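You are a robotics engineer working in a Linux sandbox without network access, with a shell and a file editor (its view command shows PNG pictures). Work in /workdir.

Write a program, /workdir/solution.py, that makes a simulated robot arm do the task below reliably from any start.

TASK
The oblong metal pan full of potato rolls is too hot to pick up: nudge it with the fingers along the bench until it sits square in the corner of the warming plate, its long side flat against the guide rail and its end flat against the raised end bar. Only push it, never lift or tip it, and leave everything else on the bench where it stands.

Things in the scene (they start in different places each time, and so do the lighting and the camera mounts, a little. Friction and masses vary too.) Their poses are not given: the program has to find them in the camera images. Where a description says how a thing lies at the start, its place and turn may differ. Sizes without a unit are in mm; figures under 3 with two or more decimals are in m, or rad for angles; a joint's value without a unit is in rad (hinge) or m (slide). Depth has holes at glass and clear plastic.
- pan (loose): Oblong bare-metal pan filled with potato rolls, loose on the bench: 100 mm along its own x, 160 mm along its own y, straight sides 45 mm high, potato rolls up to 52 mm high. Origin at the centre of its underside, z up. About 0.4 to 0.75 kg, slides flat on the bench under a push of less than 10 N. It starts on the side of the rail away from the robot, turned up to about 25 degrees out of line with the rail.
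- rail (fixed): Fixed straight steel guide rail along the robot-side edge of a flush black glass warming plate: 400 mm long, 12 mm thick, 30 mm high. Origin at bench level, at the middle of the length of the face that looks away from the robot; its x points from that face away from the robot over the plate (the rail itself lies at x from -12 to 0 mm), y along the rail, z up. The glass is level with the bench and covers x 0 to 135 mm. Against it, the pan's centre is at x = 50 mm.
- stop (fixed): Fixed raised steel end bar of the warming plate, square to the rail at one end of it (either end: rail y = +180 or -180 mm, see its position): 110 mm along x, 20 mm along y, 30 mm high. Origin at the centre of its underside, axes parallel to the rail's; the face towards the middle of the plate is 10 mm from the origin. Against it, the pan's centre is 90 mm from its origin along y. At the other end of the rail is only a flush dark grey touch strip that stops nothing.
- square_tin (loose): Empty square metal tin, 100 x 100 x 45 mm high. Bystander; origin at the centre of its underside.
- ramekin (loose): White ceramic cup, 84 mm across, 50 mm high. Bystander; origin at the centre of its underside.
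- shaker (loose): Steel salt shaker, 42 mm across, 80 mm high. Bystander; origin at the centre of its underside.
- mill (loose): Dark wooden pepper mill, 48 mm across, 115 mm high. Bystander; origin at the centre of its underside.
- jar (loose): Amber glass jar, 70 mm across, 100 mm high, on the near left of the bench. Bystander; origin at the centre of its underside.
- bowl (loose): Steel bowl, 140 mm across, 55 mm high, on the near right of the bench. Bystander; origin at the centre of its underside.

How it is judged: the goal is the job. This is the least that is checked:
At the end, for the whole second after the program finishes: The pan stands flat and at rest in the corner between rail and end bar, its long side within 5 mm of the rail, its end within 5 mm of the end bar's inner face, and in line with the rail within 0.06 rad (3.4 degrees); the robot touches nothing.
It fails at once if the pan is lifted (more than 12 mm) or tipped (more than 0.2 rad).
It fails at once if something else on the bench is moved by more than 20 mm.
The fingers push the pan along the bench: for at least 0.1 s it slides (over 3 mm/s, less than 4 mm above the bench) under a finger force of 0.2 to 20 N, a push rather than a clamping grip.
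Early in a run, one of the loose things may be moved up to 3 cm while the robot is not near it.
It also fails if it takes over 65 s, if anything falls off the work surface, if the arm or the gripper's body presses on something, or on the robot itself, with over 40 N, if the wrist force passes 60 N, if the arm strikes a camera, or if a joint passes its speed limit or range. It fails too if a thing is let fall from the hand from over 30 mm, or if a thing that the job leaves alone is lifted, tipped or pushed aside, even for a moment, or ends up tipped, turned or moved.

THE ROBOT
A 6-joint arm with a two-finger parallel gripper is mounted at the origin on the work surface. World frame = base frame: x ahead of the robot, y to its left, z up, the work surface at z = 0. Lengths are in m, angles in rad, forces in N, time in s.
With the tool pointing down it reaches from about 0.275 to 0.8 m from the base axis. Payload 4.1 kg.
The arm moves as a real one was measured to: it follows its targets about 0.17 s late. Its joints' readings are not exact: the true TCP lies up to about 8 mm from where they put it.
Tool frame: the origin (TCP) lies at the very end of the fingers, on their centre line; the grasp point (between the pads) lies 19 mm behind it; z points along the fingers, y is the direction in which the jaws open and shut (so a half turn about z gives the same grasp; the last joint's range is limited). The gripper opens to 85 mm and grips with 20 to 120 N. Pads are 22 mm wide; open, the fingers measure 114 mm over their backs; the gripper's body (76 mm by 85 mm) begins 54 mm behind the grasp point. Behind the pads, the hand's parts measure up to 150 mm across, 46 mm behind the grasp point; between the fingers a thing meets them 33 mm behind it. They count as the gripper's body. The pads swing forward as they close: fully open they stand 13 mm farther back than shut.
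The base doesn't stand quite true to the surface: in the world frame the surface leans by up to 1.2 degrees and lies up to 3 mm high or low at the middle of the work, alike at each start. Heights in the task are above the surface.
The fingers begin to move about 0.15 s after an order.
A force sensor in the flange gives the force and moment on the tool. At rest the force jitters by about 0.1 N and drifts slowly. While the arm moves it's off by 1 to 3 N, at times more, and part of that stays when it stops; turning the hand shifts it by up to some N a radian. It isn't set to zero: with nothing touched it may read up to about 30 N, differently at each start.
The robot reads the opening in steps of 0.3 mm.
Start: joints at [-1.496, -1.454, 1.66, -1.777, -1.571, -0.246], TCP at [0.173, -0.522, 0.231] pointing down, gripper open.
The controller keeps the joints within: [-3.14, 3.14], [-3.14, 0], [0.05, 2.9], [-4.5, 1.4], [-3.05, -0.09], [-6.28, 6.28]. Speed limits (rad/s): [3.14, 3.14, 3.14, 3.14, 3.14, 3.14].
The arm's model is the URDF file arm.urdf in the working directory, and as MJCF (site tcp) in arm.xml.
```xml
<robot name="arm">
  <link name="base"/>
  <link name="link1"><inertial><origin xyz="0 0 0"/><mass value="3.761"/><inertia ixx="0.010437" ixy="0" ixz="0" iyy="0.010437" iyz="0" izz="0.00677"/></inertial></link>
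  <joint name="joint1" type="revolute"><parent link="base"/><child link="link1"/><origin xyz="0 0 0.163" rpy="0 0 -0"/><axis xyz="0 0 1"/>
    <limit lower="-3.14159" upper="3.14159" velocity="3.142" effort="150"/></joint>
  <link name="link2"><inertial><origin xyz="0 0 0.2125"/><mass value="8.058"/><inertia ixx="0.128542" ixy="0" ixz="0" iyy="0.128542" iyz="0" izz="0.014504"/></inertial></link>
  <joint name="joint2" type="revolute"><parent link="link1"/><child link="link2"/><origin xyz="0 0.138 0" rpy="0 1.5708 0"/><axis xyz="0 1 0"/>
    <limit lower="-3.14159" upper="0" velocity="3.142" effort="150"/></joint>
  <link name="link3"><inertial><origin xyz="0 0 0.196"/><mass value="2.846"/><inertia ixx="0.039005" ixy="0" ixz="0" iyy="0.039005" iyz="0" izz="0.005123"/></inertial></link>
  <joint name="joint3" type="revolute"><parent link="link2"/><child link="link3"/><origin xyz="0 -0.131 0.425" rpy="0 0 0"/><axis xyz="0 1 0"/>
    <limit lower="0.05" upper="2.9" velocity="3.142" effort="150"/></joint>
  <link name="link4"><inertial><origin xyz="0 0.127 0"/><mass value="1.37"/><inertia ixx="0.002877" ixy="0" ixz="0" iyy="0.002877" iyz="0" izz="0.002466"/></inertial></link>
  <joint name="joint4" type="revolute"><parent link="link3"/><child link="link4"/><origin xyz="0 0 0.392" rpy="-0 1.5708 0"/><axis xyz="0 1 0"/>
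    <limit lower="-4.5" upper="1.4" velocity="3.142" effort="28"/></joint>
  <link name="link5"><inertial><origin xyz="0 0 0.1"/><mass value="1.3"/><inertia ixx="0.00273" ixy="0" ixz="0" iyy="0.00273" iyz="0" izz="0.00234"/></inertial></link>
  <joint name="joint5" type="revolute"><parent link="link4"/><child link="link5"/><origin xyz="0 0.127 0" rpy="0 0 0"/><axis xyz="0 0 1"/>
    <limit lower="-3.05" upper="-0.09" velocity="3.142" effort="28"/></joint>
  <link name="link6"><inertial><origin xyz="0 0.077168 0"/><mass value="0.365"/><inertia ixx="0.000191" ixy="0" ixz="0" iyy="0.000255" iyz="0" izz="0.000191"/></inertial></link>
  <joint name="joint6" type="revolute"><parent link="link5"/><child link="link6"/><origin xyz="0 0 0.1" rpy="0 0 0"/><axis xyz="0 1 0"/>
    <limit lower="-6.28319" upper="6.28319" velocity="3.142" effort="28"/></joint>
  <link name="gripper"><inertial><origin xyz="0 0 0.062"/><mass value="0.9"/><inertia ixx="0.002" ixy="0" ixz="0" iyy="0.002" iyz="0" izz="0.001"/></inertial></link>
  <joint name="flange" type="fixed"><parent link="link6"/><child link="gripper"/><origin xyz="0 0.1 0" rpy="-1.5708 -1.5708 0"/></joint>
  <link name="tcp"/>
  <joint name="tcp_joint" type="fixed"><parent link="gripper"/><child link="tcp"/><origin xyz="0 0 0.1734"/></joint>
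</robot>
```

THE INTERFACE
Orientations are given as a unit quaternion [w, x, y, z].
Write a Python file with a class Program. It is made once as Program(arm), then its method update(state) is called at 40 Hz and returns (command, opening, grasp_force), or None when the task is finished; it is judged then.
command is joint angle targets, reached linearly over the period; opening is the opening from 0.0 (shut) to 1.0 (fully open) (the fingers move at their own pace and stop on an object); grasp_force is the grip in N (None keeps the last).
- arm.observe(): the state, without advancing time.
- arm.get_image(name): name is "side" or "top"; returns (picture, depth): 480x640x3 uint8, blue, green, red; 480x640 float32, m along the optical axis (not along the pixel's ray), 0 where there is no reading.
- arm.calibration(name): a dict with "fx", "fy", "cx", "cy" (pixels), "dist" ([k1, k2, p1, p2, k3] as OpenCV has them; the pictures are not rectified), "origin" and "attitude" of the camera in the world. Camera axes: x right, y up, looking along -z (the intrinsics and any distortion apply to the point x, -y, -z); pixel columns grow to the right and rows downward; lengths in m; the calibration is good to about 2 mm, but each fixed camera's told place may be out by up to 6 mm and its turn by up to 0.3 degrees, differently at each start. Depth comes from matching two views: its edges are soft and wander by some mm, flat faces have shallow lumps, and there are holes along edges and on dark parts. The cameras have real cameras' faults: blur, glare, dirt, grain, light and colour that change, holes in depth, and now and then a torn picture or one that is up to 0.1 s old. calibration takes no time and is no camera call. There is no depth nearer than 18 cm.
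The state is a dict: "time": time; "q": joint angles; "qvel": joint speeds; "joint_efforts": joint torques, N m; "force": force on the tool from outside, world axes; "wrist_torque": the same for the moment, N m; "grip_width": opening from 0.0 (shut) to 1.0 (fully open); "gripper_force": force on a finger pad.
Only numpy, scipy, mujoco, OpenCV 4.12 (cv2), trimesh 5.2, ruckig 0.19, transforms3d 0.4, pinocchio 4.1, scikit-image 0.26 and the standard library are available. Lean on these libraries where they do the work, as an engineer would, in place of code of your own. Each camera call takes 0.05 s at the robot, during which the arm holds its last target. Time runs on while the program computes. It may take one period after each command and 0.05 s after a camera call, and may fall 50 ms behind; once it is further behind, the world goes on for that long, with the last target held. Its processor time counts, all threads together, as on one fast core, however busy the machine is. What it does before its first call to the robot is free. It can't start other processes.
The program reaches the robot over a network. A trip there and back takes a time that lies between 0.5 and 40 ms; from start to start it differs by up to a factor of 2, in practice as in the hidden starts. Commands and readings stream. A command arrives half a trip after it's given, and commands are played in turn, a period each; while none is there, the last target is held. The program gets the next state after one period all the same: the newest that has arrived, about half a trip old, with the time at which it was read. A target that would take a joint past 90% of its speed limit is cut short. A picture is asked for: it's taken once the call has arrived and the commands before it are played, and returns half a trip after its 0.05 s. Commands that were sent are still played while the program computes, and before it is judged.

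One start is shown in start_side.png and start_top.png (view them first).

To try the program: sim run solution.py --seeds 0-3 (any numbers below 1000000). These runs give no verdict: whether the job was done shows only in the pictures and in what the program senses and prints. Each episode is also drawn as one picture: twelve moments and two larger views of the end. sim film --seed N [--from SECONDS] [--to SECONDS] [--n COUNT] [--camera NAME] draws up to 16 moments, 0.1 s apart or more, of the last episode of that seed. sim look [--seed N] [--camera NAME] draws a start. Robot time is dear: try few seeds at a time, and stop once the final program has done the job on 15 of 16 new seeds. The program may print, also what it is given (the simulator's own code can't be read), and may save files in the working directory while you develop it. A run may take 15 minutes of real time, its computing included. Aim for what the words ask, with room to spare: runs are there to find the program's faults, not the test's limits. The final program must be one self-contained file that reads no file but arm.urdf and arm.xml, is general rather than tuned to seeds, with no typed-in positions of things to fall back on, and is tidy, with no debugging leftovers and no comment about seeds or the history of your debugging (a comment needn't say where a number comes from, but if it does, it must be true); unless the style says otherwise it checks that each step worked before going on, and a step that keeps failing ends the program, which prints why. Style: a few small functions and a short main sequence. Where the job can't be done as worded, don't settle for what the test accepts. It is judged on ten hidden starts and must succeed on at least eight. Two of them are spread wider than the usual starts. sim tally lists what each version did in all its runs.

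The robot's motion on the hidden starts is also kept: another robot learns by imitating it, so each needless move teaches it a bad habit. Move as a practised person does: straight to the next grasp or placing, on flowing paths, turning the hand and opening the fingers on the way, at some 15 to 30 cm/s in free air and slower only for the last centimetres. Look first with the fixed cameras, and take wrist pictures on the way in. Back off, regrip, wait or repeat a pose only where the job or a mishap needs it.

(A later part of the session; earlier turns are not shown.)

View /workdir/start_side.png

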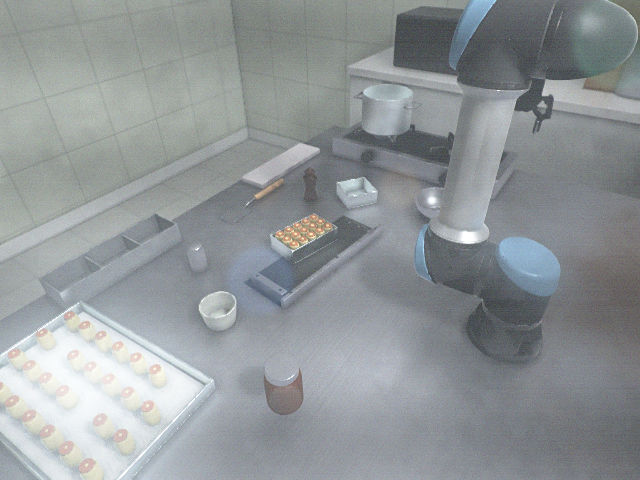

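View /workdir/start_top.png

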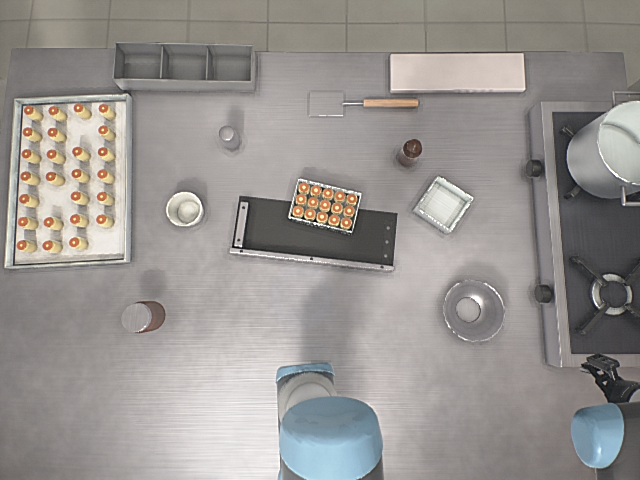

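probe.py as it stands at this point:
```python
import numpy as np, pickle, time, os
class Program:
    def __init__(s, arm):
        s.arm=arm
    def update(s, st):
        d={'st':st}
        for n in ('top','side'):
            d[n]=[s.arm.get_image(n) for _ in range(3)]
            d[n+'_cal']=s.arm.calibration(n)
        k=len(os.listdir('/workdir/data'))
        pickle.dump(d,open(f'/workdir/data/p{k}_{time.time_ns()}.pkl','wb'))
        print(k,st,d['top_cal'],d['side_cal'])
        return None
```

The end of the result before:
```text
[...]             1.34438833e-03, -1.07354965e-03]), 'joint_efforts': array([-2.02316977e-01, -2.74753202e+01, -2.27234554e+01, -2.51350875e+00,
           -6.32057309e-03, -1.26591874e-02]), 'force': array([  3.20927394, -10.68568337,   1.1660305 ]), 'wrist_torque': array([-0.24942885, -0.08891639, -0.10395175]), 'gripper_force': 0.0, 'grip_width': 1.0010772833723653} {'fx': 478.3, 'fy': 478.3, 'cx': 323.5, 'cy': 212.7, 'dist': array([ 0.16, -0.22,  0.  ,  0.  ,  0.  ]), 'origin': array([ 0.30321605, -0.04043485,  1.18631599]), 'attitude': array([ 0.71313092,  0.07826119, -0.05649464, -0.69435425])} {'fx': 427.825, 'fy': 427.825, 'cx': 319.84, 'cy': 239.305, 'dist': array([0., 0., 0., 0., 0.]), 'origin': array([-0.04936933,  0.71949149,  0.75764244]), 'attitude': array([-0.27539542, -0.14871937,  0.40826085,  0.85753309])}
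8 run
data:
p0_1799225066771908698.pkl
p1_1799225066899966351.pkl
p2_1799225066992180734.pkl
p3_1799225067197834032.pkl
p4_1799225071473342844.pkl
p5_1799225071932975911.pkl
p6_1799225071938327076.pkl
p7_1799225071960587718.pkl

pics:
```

```bash
cd /workdir; cat > v.py <<'E'
import numpy as np, pickle, glob, cv2
from transforms3d.quaternions import quat2mat
def cloud(depth,c):
    K=np.array([[c['fx'],0,c['cx']],[0,c['fy'],c['cy']],[0,0,1]])
    u,v=np.meshgrid(np.arange(640.),np.arange(480.))
    r=cv2.undistortPoints(np.stack([u,v],-1).reshape(-1,1,2),K,c['dist']).reshape(480,640,2)
    d=np.stack([r[...,0],-r[...,1],-np.ones((480,640))],-1)@quat2mat(c['attitude']).T
    return c['origin']+d*depth[...,None]
if __name__=='__main__':
  fs=sorted(glob.glob('data/p*'))
  T=[];D=[];S=[]
  for f in fs:
    d=pickle.load(open(f,'rb'))
    im,dep=d['top'][0]; P=cloud(dep,d['top_cal'])
    z=cv2.applyColorMap(np.clip((P[...,2]+.015)/.08*255,0,255).astype('u1'),cv2.COLORMAP_JET); z[dep==0]=0
    T.append(im); D.append(np.hstack([im[110:330,170:490],z[110:330,170:490]]))
    im,dep=d['side'][0]; P=cloud(dep,d['side_cal'])
    z=cv2.applyColorMap(np.clip((P[...,2]+.015)/.08*255,0,255).astype('u1'),cv2.COLORMAP_JET); z[dep==0]=0
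    S.append(np.hstack([im[140:360,150:470],z[140:360,150:470]]))
  g=lambda L,n: np.vstack([np.hstack(L[i:i+n]) for i in range(0,len(L),n)])
  cv2.imwrite('a.png',cv2.resize(g(T,3-1),None,fx=.8,fy=.8)); cv2.imwrite('b.png',cv2.resize(g(D,2),None,fx=1.5,fy=1.5));cv2.imwrite('c.png',cv2.resize(g(S,2),None,fx=1.5,fy=1.5))
E
python3 v.py
```

View /workdir/b.png

View /workdir/c.png

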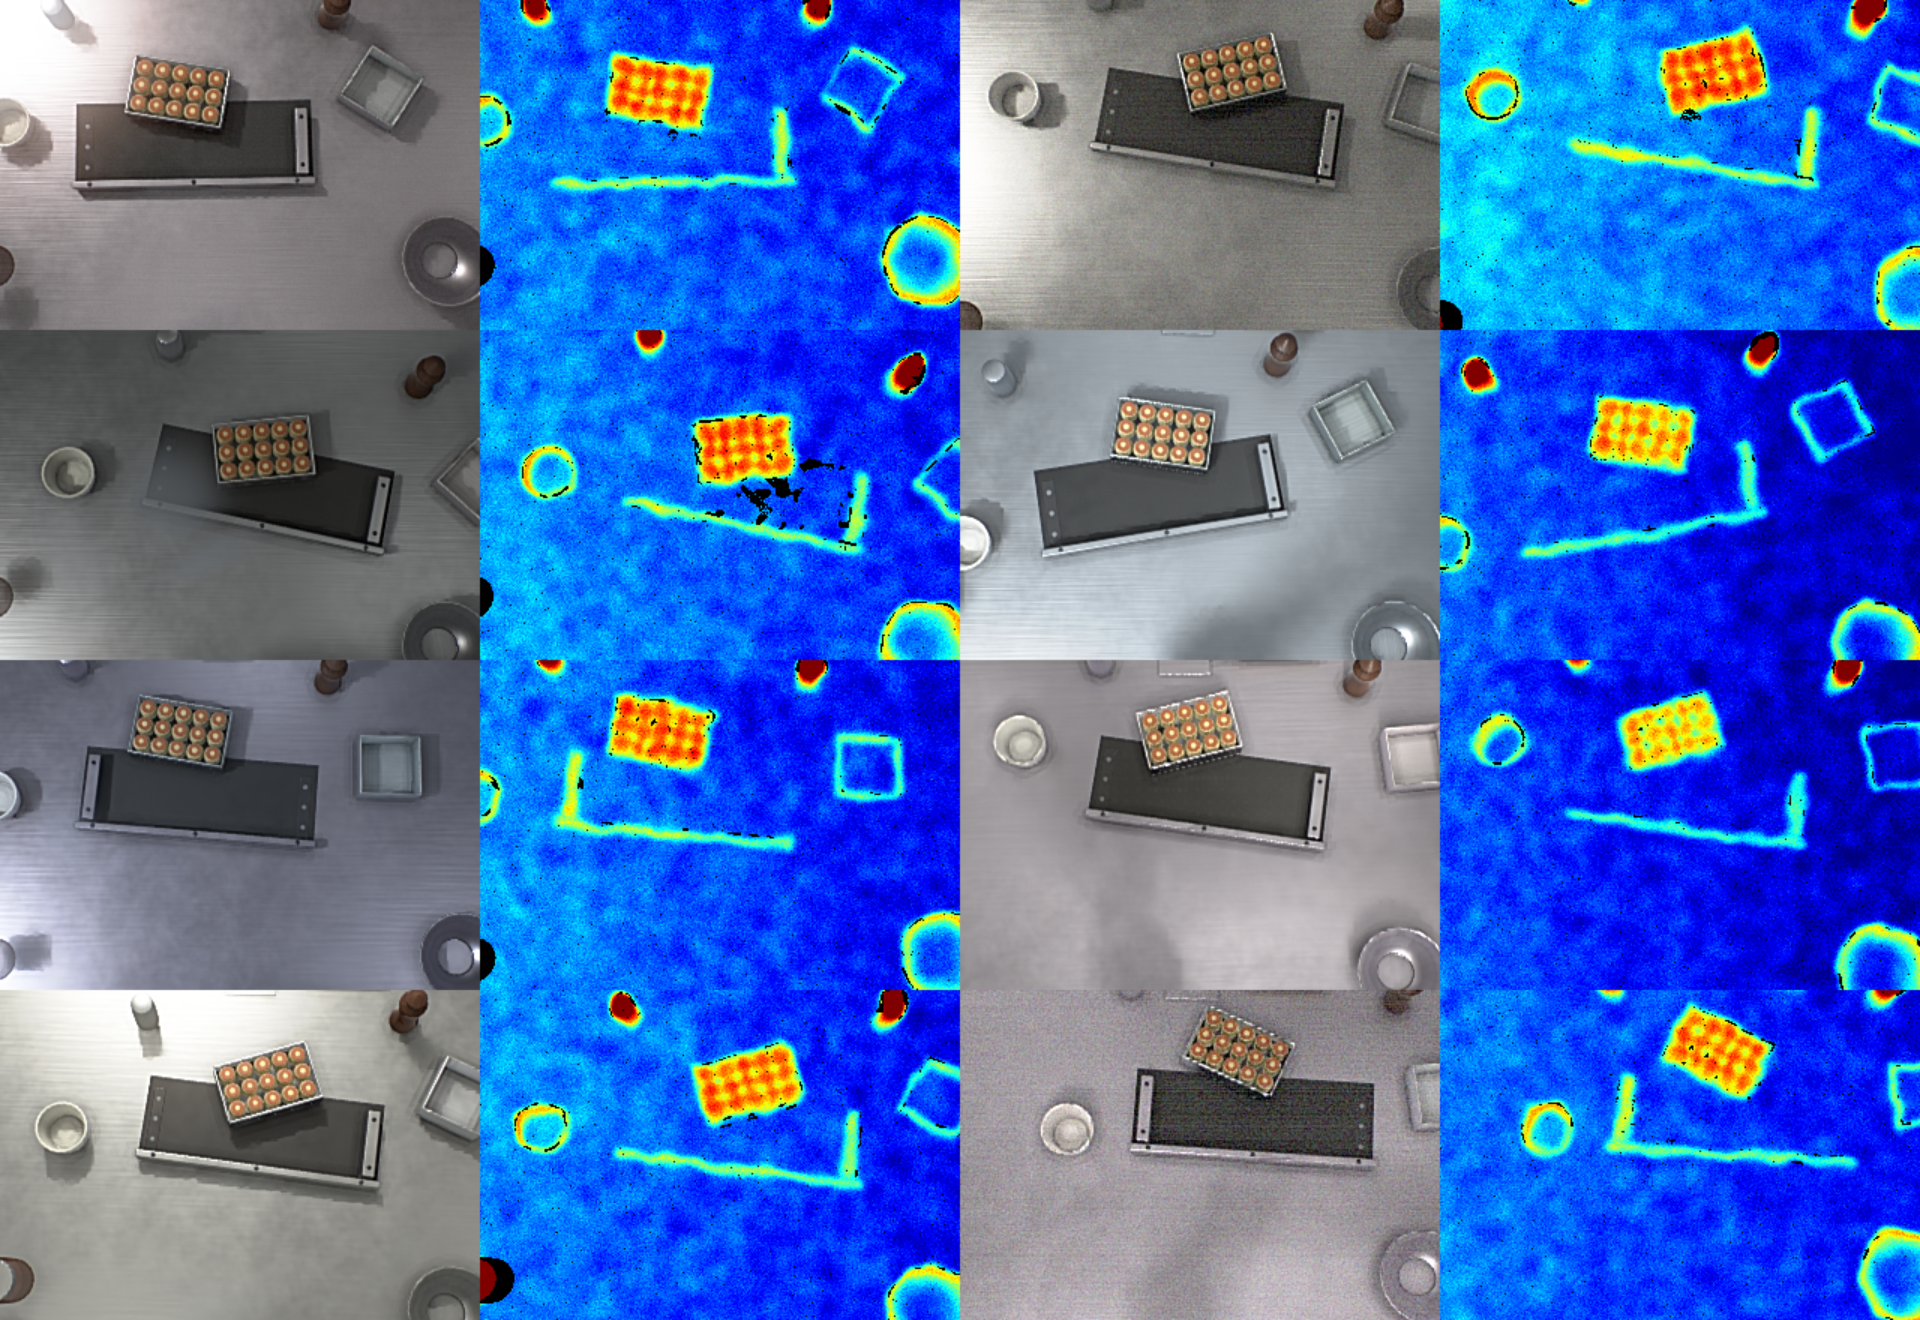

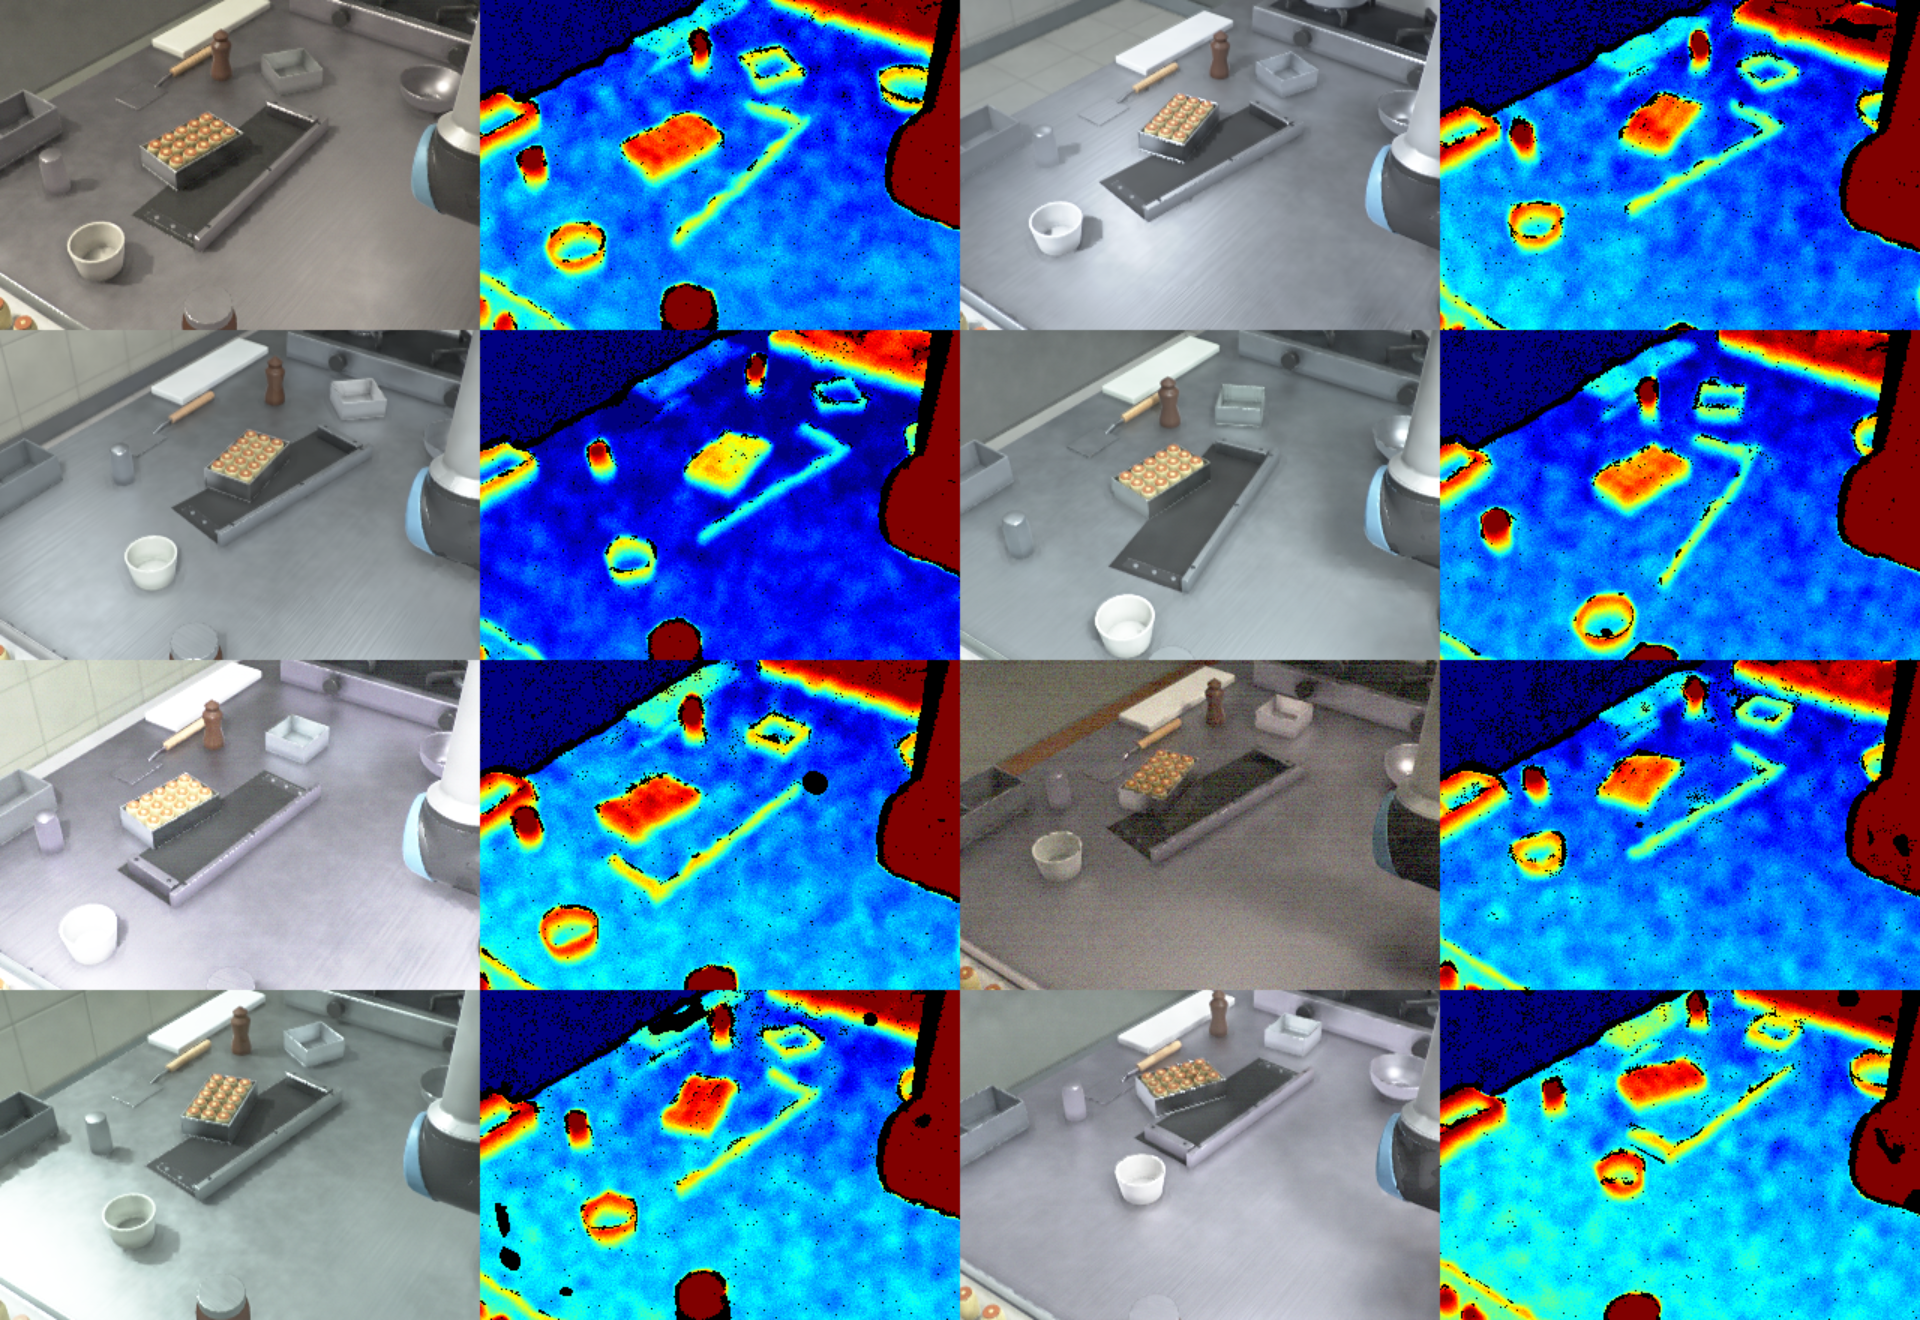

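```bash
cd /workdir; cat > v2.py <<'E'
from v import *
fs=sorted(glob.glob('data/p*'))
rows=[]
for f in fs:
    d=pickle.load(open(f,'rb')); row=[]
    for n in ('top','side'):
        c=d[n+'_cal']; im,dep=d[n][0]; P=cloud(dep,c)
        Q=P[::4,::4].reshape(-1,3); Q=Q[(Q[:,0]>.25)&(Q[:,0]<.85)&(abs(Q[:,1])<.38)&(abs(Q[:,2])<.03)]
        A=np.c_[Q[:,0]-.55,Q[:,1],np.ones(len(Q))]; k=np.ones(len(Q),bool)
        for t in (.01,.006,.005,.005):
            p=np.linalg.lstsq(A[k],Q[k,2],rcond=None)[0]; k=abs(A@p-Q[:,2])<t
        print(n,np.round(p*1000,1),np.std((A@p-Q[:,2])[k]).round(4),end='  ')
        X,Y=np.meshgrid(np.arange(.75+.04,.52,-.001),np.arange(.17,-.17,-.001),indexing='ij')
        W=np.stack([X,Y,p[0]*(X-.55)+p[1]*Y+p[2]+.048],-1)
        L=(W-c['origin'])@quat2mat(c['attitude'])*[1,-1,-1]
        K=np.array([[c['fx'],0,c['cx']],[0,c['fy'],c['cy']],[0,0,1]])
        uv=cv2.projectPoints(L.reshape(-1,1,3),np.zeros(3),np.zeros(3),K,c['dist'])[0].reshape(X.shape+(2,)).astype('f4')
        w=cv2.remap(im,uv,None,cv2.INTER_CUBIC); wf=w.astype('f4')
        ch=(wf[...,2]-wf[...,0])/(wf.sum(-1)+30); ch-=np.median(ch)
        row+=[w,cv2.applyColorMap(np.clip(ch*1000+20,0,255).astype('u1'),cv2.COLORMAP_JET)]
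    print(); rows.append(np.hstack(row))
cv2.imwrite('b.png',np.vstack(rows[:7]))
E
python3 v2.py
```

View /workdir/b.png

View /workdir/a.png

```text
top [-4.6 12.3  1.4] 0.0025  side [-0.2 14.7  2.2] 0.0024  
top [-2.4 17.   5. ] 0.0024  side [ 2.2 16.6  2.6] 0.0023  
top [-6.3 15.3  2.2] 0.0024  side [-6.8 16.2 -7.7] 0.0024  
top [-2.9 21.7 -3.7] 0.0024  side [-4.5 16.4  0.7] 0.0023  
top [-2.9 18.   0.9] 0.0025  side [ 1.1 17.7  6. ] 0.0023  
top [-2.8 17.7 -4.5] 0.0024  side [-3.  18.   2.2] 0.0023  
top [ 2.2 15.   1.2] 0.0024  side [-4.3 17.2  7.1] 0.0024  
top [-1.1 13.5  0.3] 0.0024  side [ 0.7 14.3  9.9] 0.0023
```

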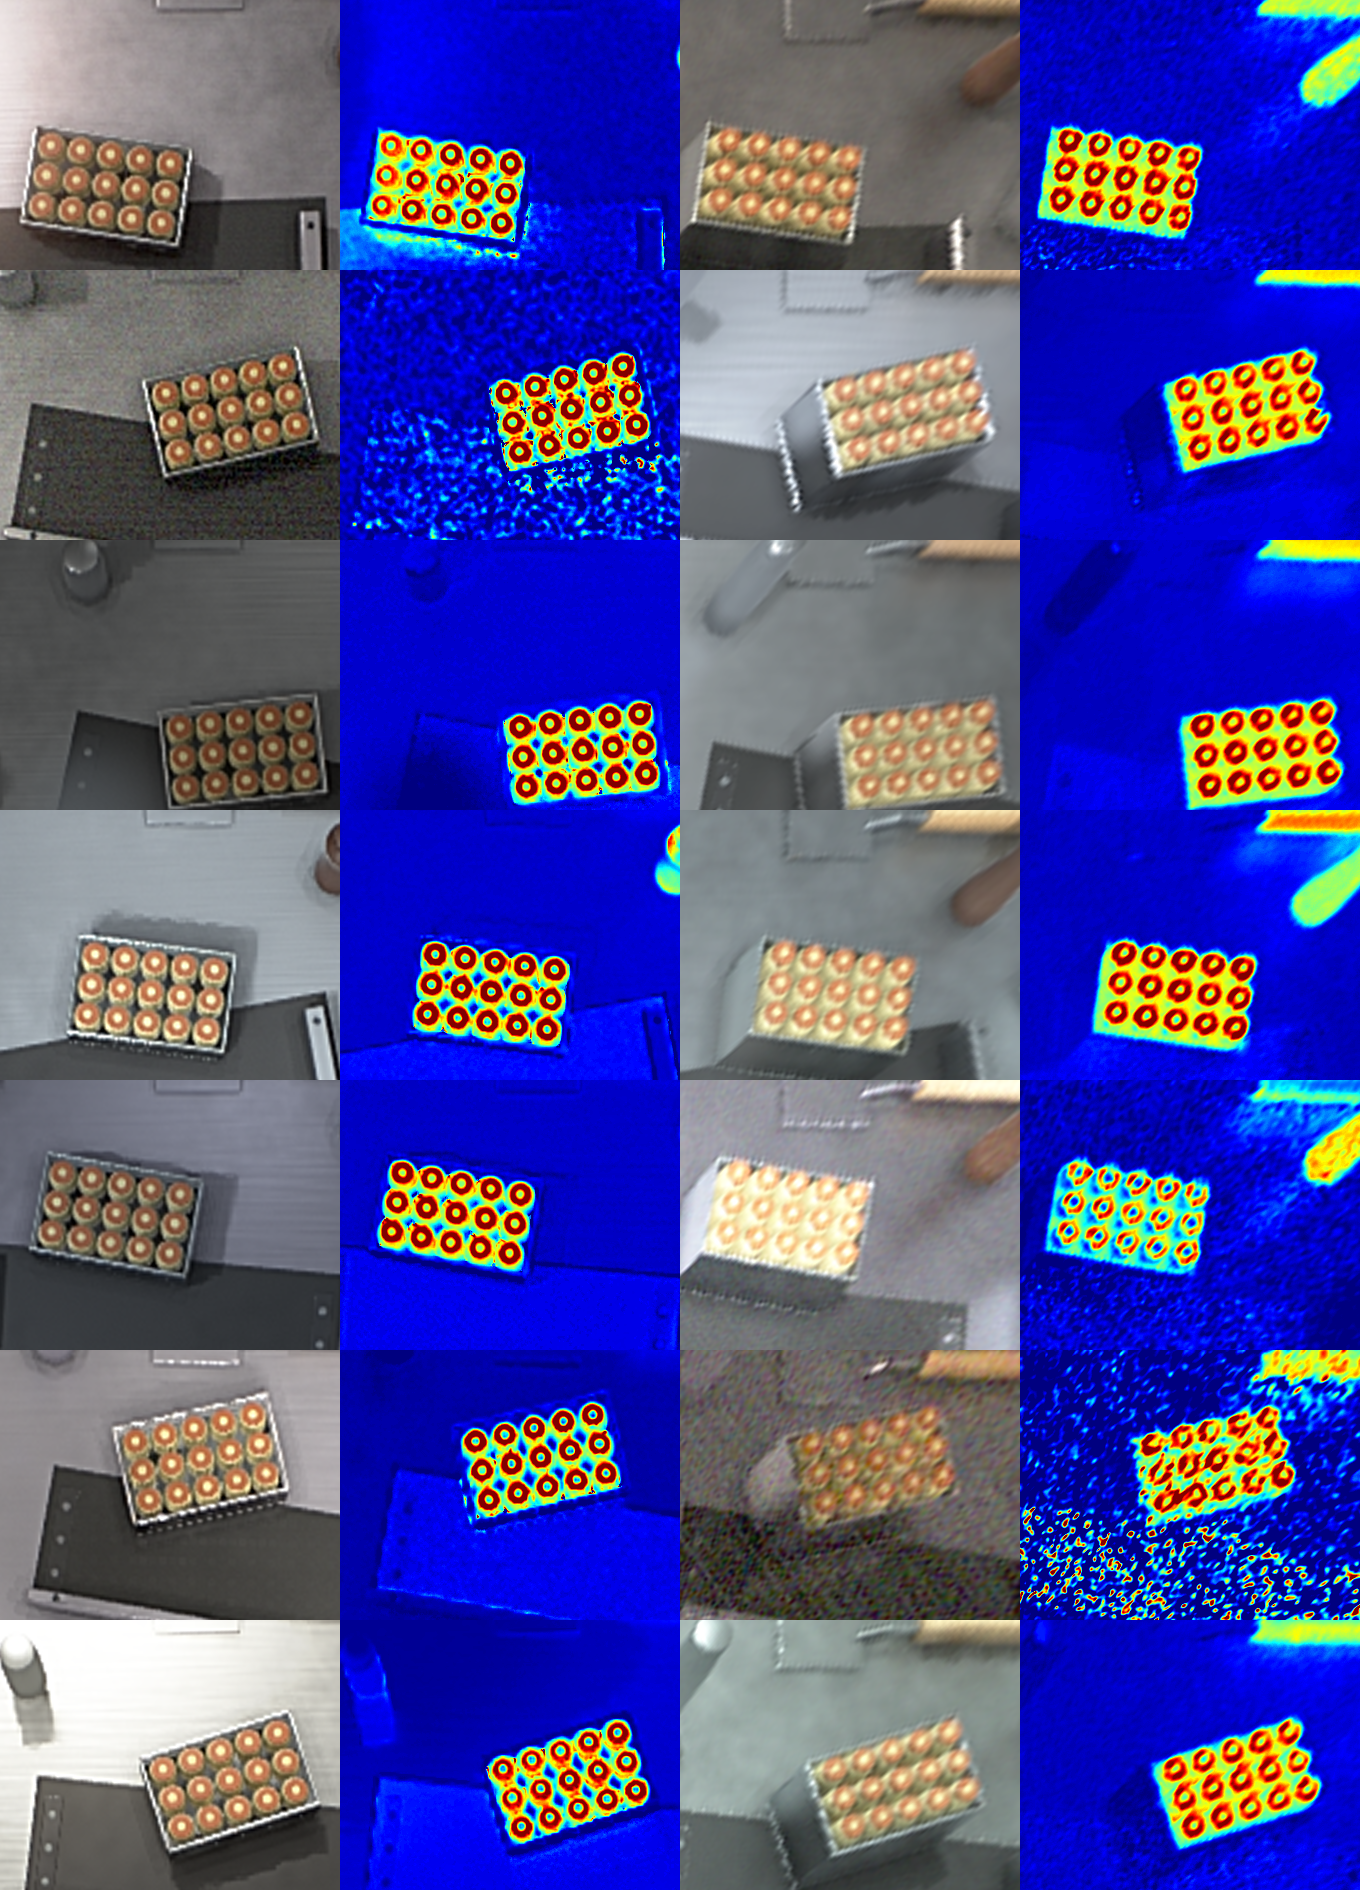

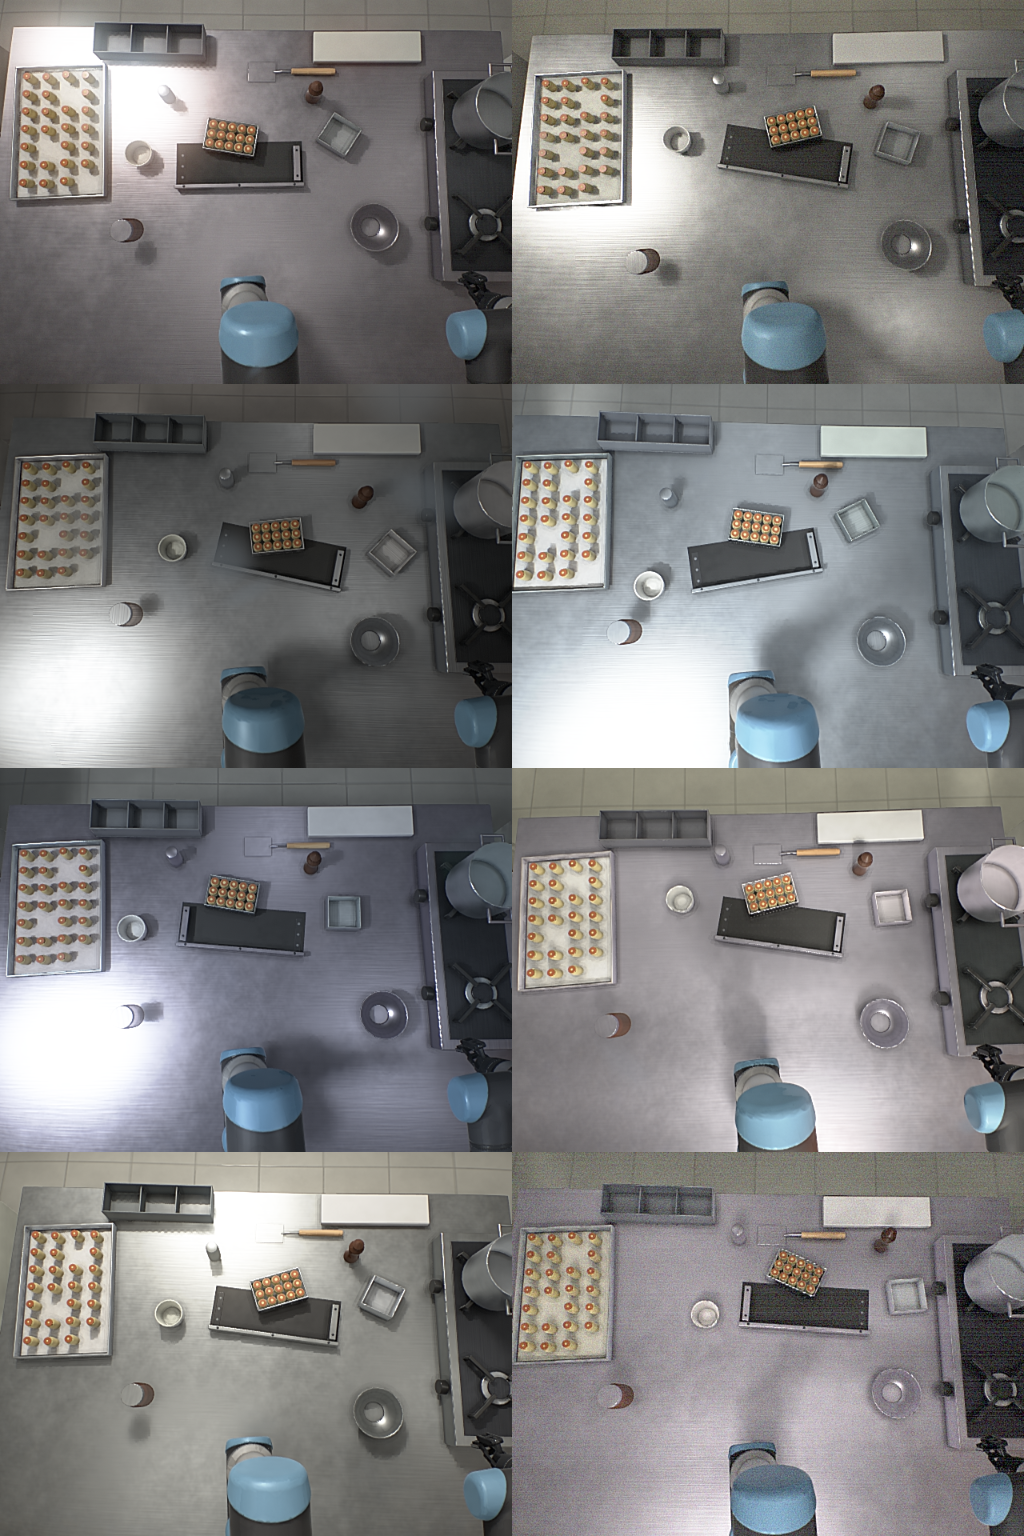

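```bash
cd /workdir; cat > solution.py <<'E'
"""Push the hot pan into the corner of the warming plate.

Two spread fingertips push the far long side until the pan meets the rail, then go round
the corner and push the end until it meets the end bar. The cameras aim and check each
push; the force sensor ends it.

A flat pose is (x, y, yaw). A hand pose is (x, y, yaw, fingertip height above the bench,
gap between the fingers), with the jaws along its own y.
"""
from collections import deque

import cv2
import mujoco
import numpy as np
from scipy.optimize import least_squares
from scipy.spatial.transform import Rotation
from scipy.special import expit

DT = 1 / 40

# Things. A box is (centre x, centre y, half length in x, half length in y).
PAN_X, PAN_Y = 0.050, 0.080             # half sizes
SEAT_Y = 0.090                          # pan centre along the rail when at the end bar
ROLLS, ROLLS_Z = [(0, 0, 0.045, 0.075)], 0.047
RAIL_Z = 0.030
WORK_AREA = (0.57, 0.0, 0.27, 0.36)     # the part of the bench that is searched

# Hand
FULL_GAP, END_GAP = 0.085, 0.050
PAD = 0.011                             # half the width of a pad
TIP_SWING = 0.013                       # how much farther back the open fingertips stand
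PUSH_Z, HOVER_Z, PARK_Z = 0.018, 0.095, 0.160
STANDOFF = 0.025                        # between fingers and pan before a push
DRIFT = 0.2                             # largest sideways slant of a push, rad

# Motion
TRAVEL, NEAR, PUSH, CREEP = 0.28, 0.16, 0.09, 0.018     # m/s
TURN_RATE = 1.5                                         # rad/s
BLEND_STEPS = 16
CREEP_ZONE = 0.018                      # how far a contact may be from where it is expected
SEAT_FORCE, BUMP_FORCE = 5.0, 16.0      # N

TRIES = 3


class Failure(Exception):
    """The job can't go on."""


class Mishap(Exception):
    """A step went wrong and may be tried again."""


# ---------------------------------------------------------------- flat geometry

def turned(xy, yaw):
    c, s = np.cos(yaw), np.sin(yaw)
    return np.asarray(xy) @ np.array([[c, s], [-s, c]])


def compose(frame, pose):
    return np.r_[frame[:2] + turned(pose[:2], frame[2]), frame[2] + pose[2]]


def relative(frame, pose):
    return np.r_[turned(pose[:2] - frame[:2], -frame[2]), pose[2] - frame[2]]


def outside(xy, pose, boxes):
    """How far points lie outside boxes placed at a pose (negative inside)."""
    p = turned(xy - pose[:2], -pose[2])
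    return np.min([np.maximum(abs(p[..., 0] - x) - hx, abs(p[..., 1] - y) - hy)
                   for x, y, hx, hy in boxes], axis=0)


def grid(box, step):
    x, y, hx, hy = box
    nx, ny = round(hx / step), round(hy / step)
    return np.stack(np.meshgrid(x + step * np.arange(-nx, nx + 1),
                                y + step * np.arange(-ny, ny + 1), indexing="ij"), axis=-1)


def rail_boxes(side):
    """The rail, and the end bar at its +y (side 1) or -y (side -1) end."""
    return [(-0.006, 0, 0.006, 0.200), (0.055, side * 0.180, 0.055, 0.010)]


def bench_z(plane, xy):
    return (xy - WORK_AREA[:2]) @ plane[:2] + plane[2]


# ---------------------------------------------------------------- seeing

class Camera:
    """A fixed camera, with the bench plane as this camera sees it."""

    def __init__(self, arm, name):
        self.arm, self.name = arm, name
        cal = arm.calibration(name)
        self.matrix = np.array([[cal["fx"], 0, cal["cx"]], [0, cal["fy"], cal["cy"]], [0, 0, 1]])
        self.dist = np.asarray(cal["dist"], float)
        self.origin = np.asarray(cal["origin"], float)
        self.axes = Rotation.from_quat(np.roll(cal["attitude"], -1)).as_matrix() * [1, -1, -1]
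        pixels = np.stack(np.meshgrid(np.arange(0., 640, 3), np.arange(0., 480, 3)), axis=-1)
        rays = cv2.undistortPoints(pixels.reshape(-1, 1, 2), self.matrix, self.dist)[:, 0]
        self.rays = np.c_[rays, np.ones(len(rays))] @ self.axes.T
        self.picture = self.depth = self.plane = None

    def snap(self):
        self.picture, self.depth = self.arm.get_image(self.name)

    def cloud(self):
        """World points of the last picture that lie in the work area."""
        depth = self.depth[::3, ::3].ravel()
        points = (self.origin + self.rays * depth[:, None])[depth > 0]
        return points[outside(points[:, :2], np.zeros(3), [WORK_AREA]) < 0]

    def fit_bench(self):
        points = self.cloud()
        terms = np.c_[points[:, :2] - WORK_AREA[:2], np.ones(len(points))]
        self.plane = np.zeros(3)
        for band in (0.025, 0.010, 0.006, 0.005):
            flat = abs(points[:, 2] - terms @ self.plane) < band
            self.plane = np.linalg.lstsq(terms[flat], points[flat, 2], rcond=None)[0]

    def overhead(self, xy, level):
        """Colour, and height above the bench (NaN at holes), seen towards a level grid."""
        p = (np.dstack([xy, bench_z(self.plane, xy) + level]) - self.origin) @ self.axes
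        ideal = p[..., :2] / p[..., 2:]
        r2 = (ideal ** 2).sum(axis=-1, keepdims=True)
        k1, k2, _, _, k3 = self.dist
        ideal *= 1 + r2 * (k1 + r2 * (k2 + r2 * k3))
        uv = (ideal * np.diag(self.matrix)[:2] + self.matrix[:2, 2]).astype(np.float32)
        colour = cv2.remap(self.picture, uv, None, cv2.INTER_LINEAR).astype(np.float32)
        depth = cv2.remap(self.depth, uv, None, cv2.INTER_NEAREST)
        drop = self.origin[2] - bench_z(self.plane, self.origin[:2]) - level
        return colour, np.where(depth > 0, level + drop * (1 - depth / p[..., 2]), np.nan)


def search(xy, evidence, boxes, reach, yaws):
    """Coarse pose of boxes, all within reach of their origin, in a map; and its score."""
    step = xy[1, 0, 0] - xy[0, 0, 0]
    patch = grid((0, 0, *reach), step)
    middle = np.array(patch.shape[:2]) // 2
    best = (None, -np.inf)
    for yaw in yaws:
        edge = outside(patch, np.array([0, 0, yaw]), boxes)
        shape, near = expit(-edge / 0.002), edge < 0.016
        template = (shape - shape[near].mean()) * near
        template /= (template * shape).sum()
        scores = cv2.matchTemplate(np.float32(evidence), np.float32(template), cv2.TM_CCORR)
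        _, score, _, (column, row) = cv2.minMaxLoc(scores)
        if score > best[1]:
            best = (np.r_[xy[row + middle[0], column + middle[1]], yaw], score)
    return best


def refine(xy, evidence, boxes, pose):
    """Fit the outline of boxes to a map (NaN where unknown); gives pose and correlation."""
    band = (abs(outside(xy, pose, boxes)) < 0.014) & np.isfinite(evidence)
    if band.sum() < 200:
        return pose, 0.0
    xy, values = xy[band], evidence[band]

    def shape(p):
        return expit(-outside(xy, p, boxes) / 0.002)

    fit = least_squares(lambda p: p[3] * shape(p) + p[4] - values, np.r_[pose, 1, 0],
                        method="lm", x_scale=[0.01, 0.01, 0.1, 1, 1], ftol=1e-4, max_nfev=60)
    return fit.x[:3], np.corrcoef(shape(fit.x), values)[0, 1]


def find_rail(camera):
    """Pose of the rail and the side of the end bar, from the L they make; or None."""
    xy = grid(WORK_AREA, 0.002)
    _, height = camera.overhead(xy, RAIL_Z)
    raised = np.clip(height / RAIL_Z, -0.3, 1)
    coarse = np.nan_to_num(raised[::2, ::2])
    yaws = np.arange(-0.6, 0.61, 0.04)
    found = {side: search(xy[::2, ::2], coarse, rail_boxes(side), (0.15, 0.23), yaws)
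             for side in (1, -1)}
    side = max(found, key=lambda s: found[s][1])
    pose, match = refine(xy, raised, rail_boxes(side), found[side][0])
    return (pose, side) if match > 0.6 else None


def find_pan(camera, area, yaws):
    """Pose of the pan, from the warm-coloured block of rolls at its top; or None."""
    xy = grid(area, 0.002)
    colour, height = camera.overhead(xy, ROLLS_Z)
    warmth = (colour[..., 2] - colour[..., 0]) / (cv2.blur(colour.sum(axis=-1), (5, 5)) + 60)
    warmth = np.clip((warmth - np.median(warmth)) / 0.09, -1, 1)
    hidden = cv2.dilate(np.uint8(height > ROLLS_Z + 0.03), np.ones((5, 5), np.uint8)) > 0
    coarse = np.where(hidden | (height < ROLLS_Z / 3), 0, warmth)[::2, ::2]
    pose, score = search(xy[::2, ::2], coarse, ROLLS, (0.1, 0.11), yaws)
    pose, match = refine(xy, np.where(hidden, np.nan, warmth), ROLLS, pose)
    return pose if score > 0.3 and match > 0.5 else None


class Scene:
    """Where the bench, the rail, the pan and the other things are."""

    def __init__(self, arm):
        self.top, self.side = Camera(arm, "top"), Camera(arm, "side")
        self.plane = self.rail = self.bar_side = self.pan = self.side_error = self.things = None

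    def survey(self):
        """Find everything, halving the two cameras' disagreement about where it is."""
        for _ in range(TRIES):
            for camera in (self.top, self.side):
                camera.snap()
            for camera in (self.top, self.side):
                camera.fit_bench()
            rail = find_rail(self.top)
            above = find_pan(self.top, WORK_AREA, np.arange(-1.0, 1.01, 0.1))
            if rail is None or above is None:
                continue
            aslant = self.pan_from_side(above)
            if aslant is None or np.linalg.norm((aslant - above)[:2]) > 0.025:
                continue
            shift = (aslant - above) * [0.5, 0.5, 0]
            self.rail, self.bar_side, self.pan = rail[0] + shift, rail[1], above + shift
            self.side_error = aslant - self.pan
            self.plane = (self.top.plane + self.side.plane) / 2
            self.plane[2] = np.clip(self.plane[2], -0.003, 0.003)
            self.things = self.other_things(self.top, shift)
            return
        raise Failure("can't find the pan and the rail in the pictures")

    def pan_from_side(self, guess):
        return find_pan(self.side, (*guess[:2], 0.16, 0.17), guess[2] + np.arange(-0.4, 0.41, 0.1))

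    def other_things(self, camera, shift):
        """Points (x, y, height) on the things that stand about the pan and the rail."""
        points = camera.cloud()
        points[:, 2] -= bench_z(camera.plane, points[:, :2])
        points[:, :2] += shift[:2]
        points = points[(points[:, 2] > 0.025) & (points[:, 2] < 0.125)]
        apart = np.minimum(outside(points[:, :2], self.pan, [(0, 0, PAN_X, PAN_Y)]),
                           outside(points[:, :2], self.rail, rail_boxes(self.bar_side)))
        return points[apart > 0.02]

    def track_pan(self, guess):
        """Find the pan again with the side camera, which the arm leaves a view of it."""
        for _ in range(TRIES):
            self.side.snap()
            pose = self.pan_from_side(guess)
            if pose is not None:
                self.pan = pose - self.side_error
                return
        raise Failure("lost sight of the pan")

    def seat_error(self):
        """The pan's distance from the rail and from the end bar, and its turn."""
        x, y, yaw = relative(self.rail, self.pan)
        return x - PAN_X, SEAT_Y - self.bar_side * y, yaw

    def clearance(self, hand):
        """Least distance between the hand at a pose and the other things."""
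        xy, tall = self.things[:, :2], self.things[:, 2] > hand[3] + 0.035
        fingers = outside(xy, hand, [(0, 0, 0.016, hand[4] / 2 + 0.018)])
        body = outside(xy[tall], hand, [(0, 0, 0.040, 0.055 + hand[4] / 4)])
        return min(fingers.min(initial=1), body.min(initial=1))


# ---------------------------------------------------------------- moving

class Hand:
    """Moves the hand, pointing down. A lead point runs along straight legs and the hand
    follows its running average, which rounds the corners and the changes of speed."""

    def __init__(self):
        self.model = mujoco.MjModel.from_xml_path("arm.xml")
        self.data = mujoco.MjData(self.model)
        self.weights = np.hanning(BLEND_STEPS + 2)[1:-1]
        self.forces = deque(maxlen=20)
        self.state = self.plane = self.q = self.trail = self.zero = None

    def sense(self, state):
        self.state = state
        self.forces.append(np.array(state["force"]))

    def start(self, plane):
        self.plane, self.q = plane, np.array(self.state["q"])
        self.hold(self.measured())
        self.tare()

    def tare(self):
        self.zero = np.median(self.forces, axis=0)

    def hold(self, pose):
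        self.trail = deque([pose] * BLEND_STEPS, maxlen=BLEND_STEPS)

    @property
    def lead(self):
        return self.trail[-1]

    def tcp(self, q):
        self.data.qpos[:] = q
        mujoco.mj_kinematics(self.model, self.data)
        mujoco.mj_comPos(self.model, self.data)
        site = self.data.site("tcp")
        return site.xpos.copy(), site.xmat.reshape(3, 3).copy()

    def tcp_z(self, xy, gap):
        """Height of the TCP when the fingertips are at bench level."""
        return bench_z(self.plane, xy) - TIP_SWING * (gap / FULL_GAP) ** 2

    def measured(self):
        position, axes = self.tcp(self.state["q"])
        gap = FULL_GAP * np.clip(self.state["grip_width"], 0, 1)
        yaw = np.arctan2(axes[1, 0], axes[0, 0])
        return np.r_[position[:2], yaw, position[2] - self.tcp_z(position[:2], gap), gap]

    def command(self, lead):
        self.trail.append(lead)
        pose = np.average(self.trail, axis=0, weights=self.weights)
        position = np.r_[pose[:2], pose[3] + self.tcp_z(pose[:2], pose[4])]
        attitude = Rotation.from_euler("xz", [np.pi, pose[2]]).as_matrix()
        jacobian = np.zeros((6, 6))
        for _ in range(3):
            at, axes = self.tcp(self.q)
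            error = np.r_[position - at, Rotation.from_matrix(attitude @ axes.T).as_rotvec()]
            mujoco.mj_jacSite(self.model, self.data, jacobian[:3], jacobian[3:], 0)
            self.q = self.q + np.linalg.solve(jacobian, error)
        if np.linalg.norm(error) > 1e-3:
            raise Failure("the pan is out of reach")
        return self.q.copy(), pose[4] / FULL_GAP, None

    def leg(self, goal, speed):
        """Lead points from here to a goal, turning the shorter way."""
        start, move = self.lead, goal - self.lead
        move[2] = (move[2] + np.pi / 2) % np.pi - np.pi / 2
        duration = max(np.linalg.norm(move[[0, 1, 3]]) / speed, abs(move[2]) / TURN_RATE)
        return np.linspace(start, start + move, max(round(duration / DT), 1) + 1)[1:]

    def halt(self):
        """Stop where the arm is now, dropping the part of the path it has yet to follow."""
        pose = self.lead.copy()
        pose[[0, 1, 3]] = self.measured()[[0, 1, 3]]
        pose[2] = np.average(self.trail, axis=0, weights=self.weights)[2]
        self.hold(pose)
        yield self.command(pose)

    def move(self, goal, speed, limit=BUMP_FORCE):
        for lead in self.leg(goal, speed):
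            yield self.command(lead)
            if np.linalg.norm(self.forces[-1] - self.zero) > limit:
                yield from self.halt()
                raise Mishap("the hand met something unexpected")

    def creep(self, goal):
        """Push on slowly until the force rises above that of the sliding pan."""
        ahead = (goal - self.lead)[:2] / np.linalg.norm((goal - self.lead)[:2])
        for lead in self.leg(goal, CREEP):
            yield self.command(lead)
            push = -(np.array(self.forces) - self.zero)[:, :2] @ ahead
            if push[-2:].min() > max(np.median(push), 0) + SEAT_FORCE or push[-1] > BUMP_FORCE:
                yield from self.halt()
                return
        raise Mishap("the pan met nothing")

    def settle(self):
        for _ in range(BLEND_STEPS):
            yield self.command(self.lead)


# ---------------------------------------------------------------- the job

def at_side(pan, back, gap, shift=0.0, height=PUSH_Z):
    """Hand pose behind the pan's far long side."""
    return np.r_[compose(pan, (PAN_X + PAD + back, shift, 0)), height, gap]


def at_end(pan, side, back, height=PUSH_Z):
    """Hand pose behind the pan's end that is farther from the end bar."""
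    return np.r_[compose(pan, (0, -side * (PAN_Y + PAD + back), -side * np.pi / 2)), height, END_GAP]


def choose_stance(scene):
    """Finger gap and shift along the pan's side: wide and central where there is room."""
    stances = [(gap, shift) for gap in (FULL_GAP, 0.065, 0.045)
               for shift in (0, gap / 6, -gap / 6)]
    room = [min(scene.clearance(at_side(scene.pan, STANDOFF, *s)), 0.025) for s in stances]
    if max(room) < 0:
        raise Failure("no room for the hand behind the pan")
    return stances[np.argmax(room)]


def route_to_rail(scene):
    """Pan poses: squared up with the rail, then against it, slanting towards the end bar."""
    x, y, yaw = relative(scene.rail, scene.pan)
    travel = max(x - PAN_X, 1e-3)
    turning = np.clip(travel - 0.035, 0, 0.08)
    y -= turning * np.tan(yaw / 2)
    slant = np.clip((scene.bar_side * (SEAT_Y - 0.04) - y) / travel, -DRIFT, DRIFT)
    return (compose(scene.rail, (x - turning, y + slant * turning, 0)),
            compose(scene.rail, (PAN_X, y + slant * travel, 0)))


def come_over(hand, scene, goal):
    """Travel to above a goal, higher than anything that stands along the way."""
    way = hand.leg(goal, 1.0)
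    near = np.linalg.norm(scene.things[:, None, :2] - way[:, :2], axis=-1).min(axis=1) < 0.09
    goal[3] = max(HOVER_Z, scene.things[near, 2].max(initial=0) + 0.03)
    yield from hand.move(goal, TRAVEL, limit=2 * BUMP_FORCE)


def push_to_rail(hand, scene):
    yield from come_over(hand, scene, at_side(scene.pan, STANDOFF, *choose_stance(scene)))
    scene.track_pan(scene.pan)
    stance = choose_stance(scene)
    square, seated = route_to_rail(scene)
    hand.tare()
    yield from hand.move(at_side(scene.pan, STANDOFF, *stance, height=0.075), NEAR)
    yield from hand.move(at_side(scene.pan, STANDOFF, *stance), NEAR)
    yield from hand.move(at_side(scene.pan, 0, *stance), PUSH)
    if scene.seat_error()[0] > 2 * CREEP_ZONE:
        yield from hand.move(at_side(square, 0, *stance), PUSH)
        yield from hand.move(at_side(seated, CREEP_ZONE, *stance), PUSH)
    yield from hand.creep(at_side(seated, -1.5 * CREEP_ZONE, *stance))
    scene.track_pan(seated)


def push_to_bar(hand, scene):
    side, pan = scene.bar_side, scene.pan
    # The fingers are touching the pan, so the arm itself tells how far out the rail is.
    touch = relative(scene.rail, hand.lead)[0] - PAN_X - PAD
    pan = compose(scene.rail, (touch, relative(scene.rail, pan)[1], 0))
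    seated = compose(scene.rail, (touch - 0.003, side * SEAT_Y, 0))
    for x, y, turn, gap in ((0.085, 0.020, 0.0, 0.075), (0.090, 0.095, 0.6, END_GAP),
                            (0.055, 0.122, 1.3, END_GAP)):
        yield from hand.move(np.r_[compose(pan, (x, -side * y, -side * turn)), PUSH_Z, gap], NEAR)
    yield from hand.move(at_end(pan, side, STANDOFF), NEAR)
    hand.tare()
    yield from hand.move(at_end(seated, side, CREEP_ZONE), PUSH)
    yield from hand.creep(at_end(seated, side, -1.5 * CREEP_ZONE))
    yield from hand.move(at_end(seated, side, 0.03, 0.04), NEAR, 60)
    yield from hand.move(at_end(compose(seated, (0.03, 0, 0)), side, 0.03, PARK_Z), TRAVEL, 60)
    yield from hand.settle()
    scene.track_pan(seated)


class Program:
    def __init__(self, arm):
        self.hand, self.scene = Hand(), Scene(arm)
        self.steps = self.run()

    def run(self):
        hand, scene = self.hand, self.scene
        scene.survey()
        hand.start(scene.plane)
        print(np.round(scene.seat_error(), 4))
        yield from push_to_rail(hand, scene)
        print(np.round(scene.seat_error(), 4))
        yield from push_to_bar(hand, scene)
        print(np.round(scene.seat_error(), 4))

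    def update(self, state):
        self.hand.sense(state)
        try:
            return next(self.steps, None)
        except (Failure, Mishap) as failure:
            print("Stopped:", failure)
            return None
E
sim run probe.py --seeds 8-31 >/dev/null
cat > t.py <<'E'
import pickle,glob,time,numpy as np,solution as S
np.set_printoptions(precision=1,suppress=True,linewidth=200)
class A:
    def __init__(s,d,k): s.d=d;s.k=k
    def calibration(s,n): return s.d[n+'_cal']
    def get_image(s,n): return s.d[n][s.k]
o=S.refine; M=[]
def r(*a):
    x=o(*a); M.append(round(x[1],2)); return x
S.refine=r
o2=S.search
def r2(*a):
    x=o2(*a); M.append(round(x[1],2)); return x
S.search=r2
for f in sorted(glob.glob('data/p*')):
    d=pickle.load(open(f,'rb')); R=[]
    for k in range(3):
        M.clear()
        s=S.Scene(A(d,k)); t=time.process_time(); s.survey(); t1=time.process_time(); s.track_pan(s.pan); t2=time.process_time()
        R.append(np.r_[s.rail,S.relative(s.rail,s.pan),s.side_error]*1000)
    print(f[5:8],s.bar_side,R[0],'spread',np.ptp(R,axis=0).reshape(3,3)[:,:2].max(1),[float(m) for m in M[:7]],round(t1-t,2),round(t2-t1,3),S.choose_stance(s),round(s.clearance(S.at_side(s.pan,.025,.085)),3))
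E
OMP_NUM_THREADS=1 python3 t.py
```

```text
p0_ -1 [ 463.9   38.7   33.1  144.    23.8 -181.2    2.     2.6    3. ] spread [0.9 1.5 0.1] [0.47, 0.82, 0.86, 0.98, 0.82, 1.02, 0.95] 0.11 0.01 (0.085, 0) 0.127
p10 1 [ 470.6   -1.3  121.4  155.8   46.8 -175.8   -2.7    2.9   15.9] spread [0.8 0.8 0.2] [0.78, 0.5, 0.87, 0.92, 0.87, 0.96, 0.92] 0.11 0.01 (0.085, 0) 0.113
p11 -1 [ 464.5  -64.8 -141.4  150.9   33.1 -295.2    2.     5.1    2.2] spread [1.9 2.  0.1] [0.47, 0.75, 0.83, 1.0, 0.93, 1.01, 0.91] 0.11 0.01 (0.085, 0) 0.111
p12 -1 [502.7  46.4 -99.4 134.4  31.9  16.3  -3.4  -1.8   5.6] spread [1.7 2.3 0.2] [0.49, 0.79, 0.91, 0.99, 0.9, 1.03, 0.95] 0.11 0.01 (0.085, 0) 0.115
p13 -1 [ 447.7   48.4 -120.8  126.7   -9.9  -33.     1.     1.4    5.4] spread [1.6 3.  0.2] [0.53, 0.83, 0.91, 0.98, 0.91, 1.02, 0.97] 0.11 0.01 (0.085, 0) 0.121
p14 -1 [ 580.5   12.1 -255.9   33.8 -121.8  178.     3.4   -3.1   -2.8] spread [4.6 1.5 0.2] [0.32, 0.39, 0.66, 1.0, 0.89, 1.09, 0.96] 0.12 0.009 (0.085, 0) 0.095
Traceback (most recent call last):
  File "/workdir/t.py", line 19, in <module>
    s=S.Scene(A(d,k)); t=time.process_time(); s.survey(); t1=time.process_time(); s.track_pan(s.pan); t2=time.process_time()
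                                              ~~~~~~~~^^
  File "/workdir/solution.py", line 228, in survey
    raise Failure("can't find the pan and the rail in the pictures")
solution.Failure: can't find the pan and the rail in the pictures
```

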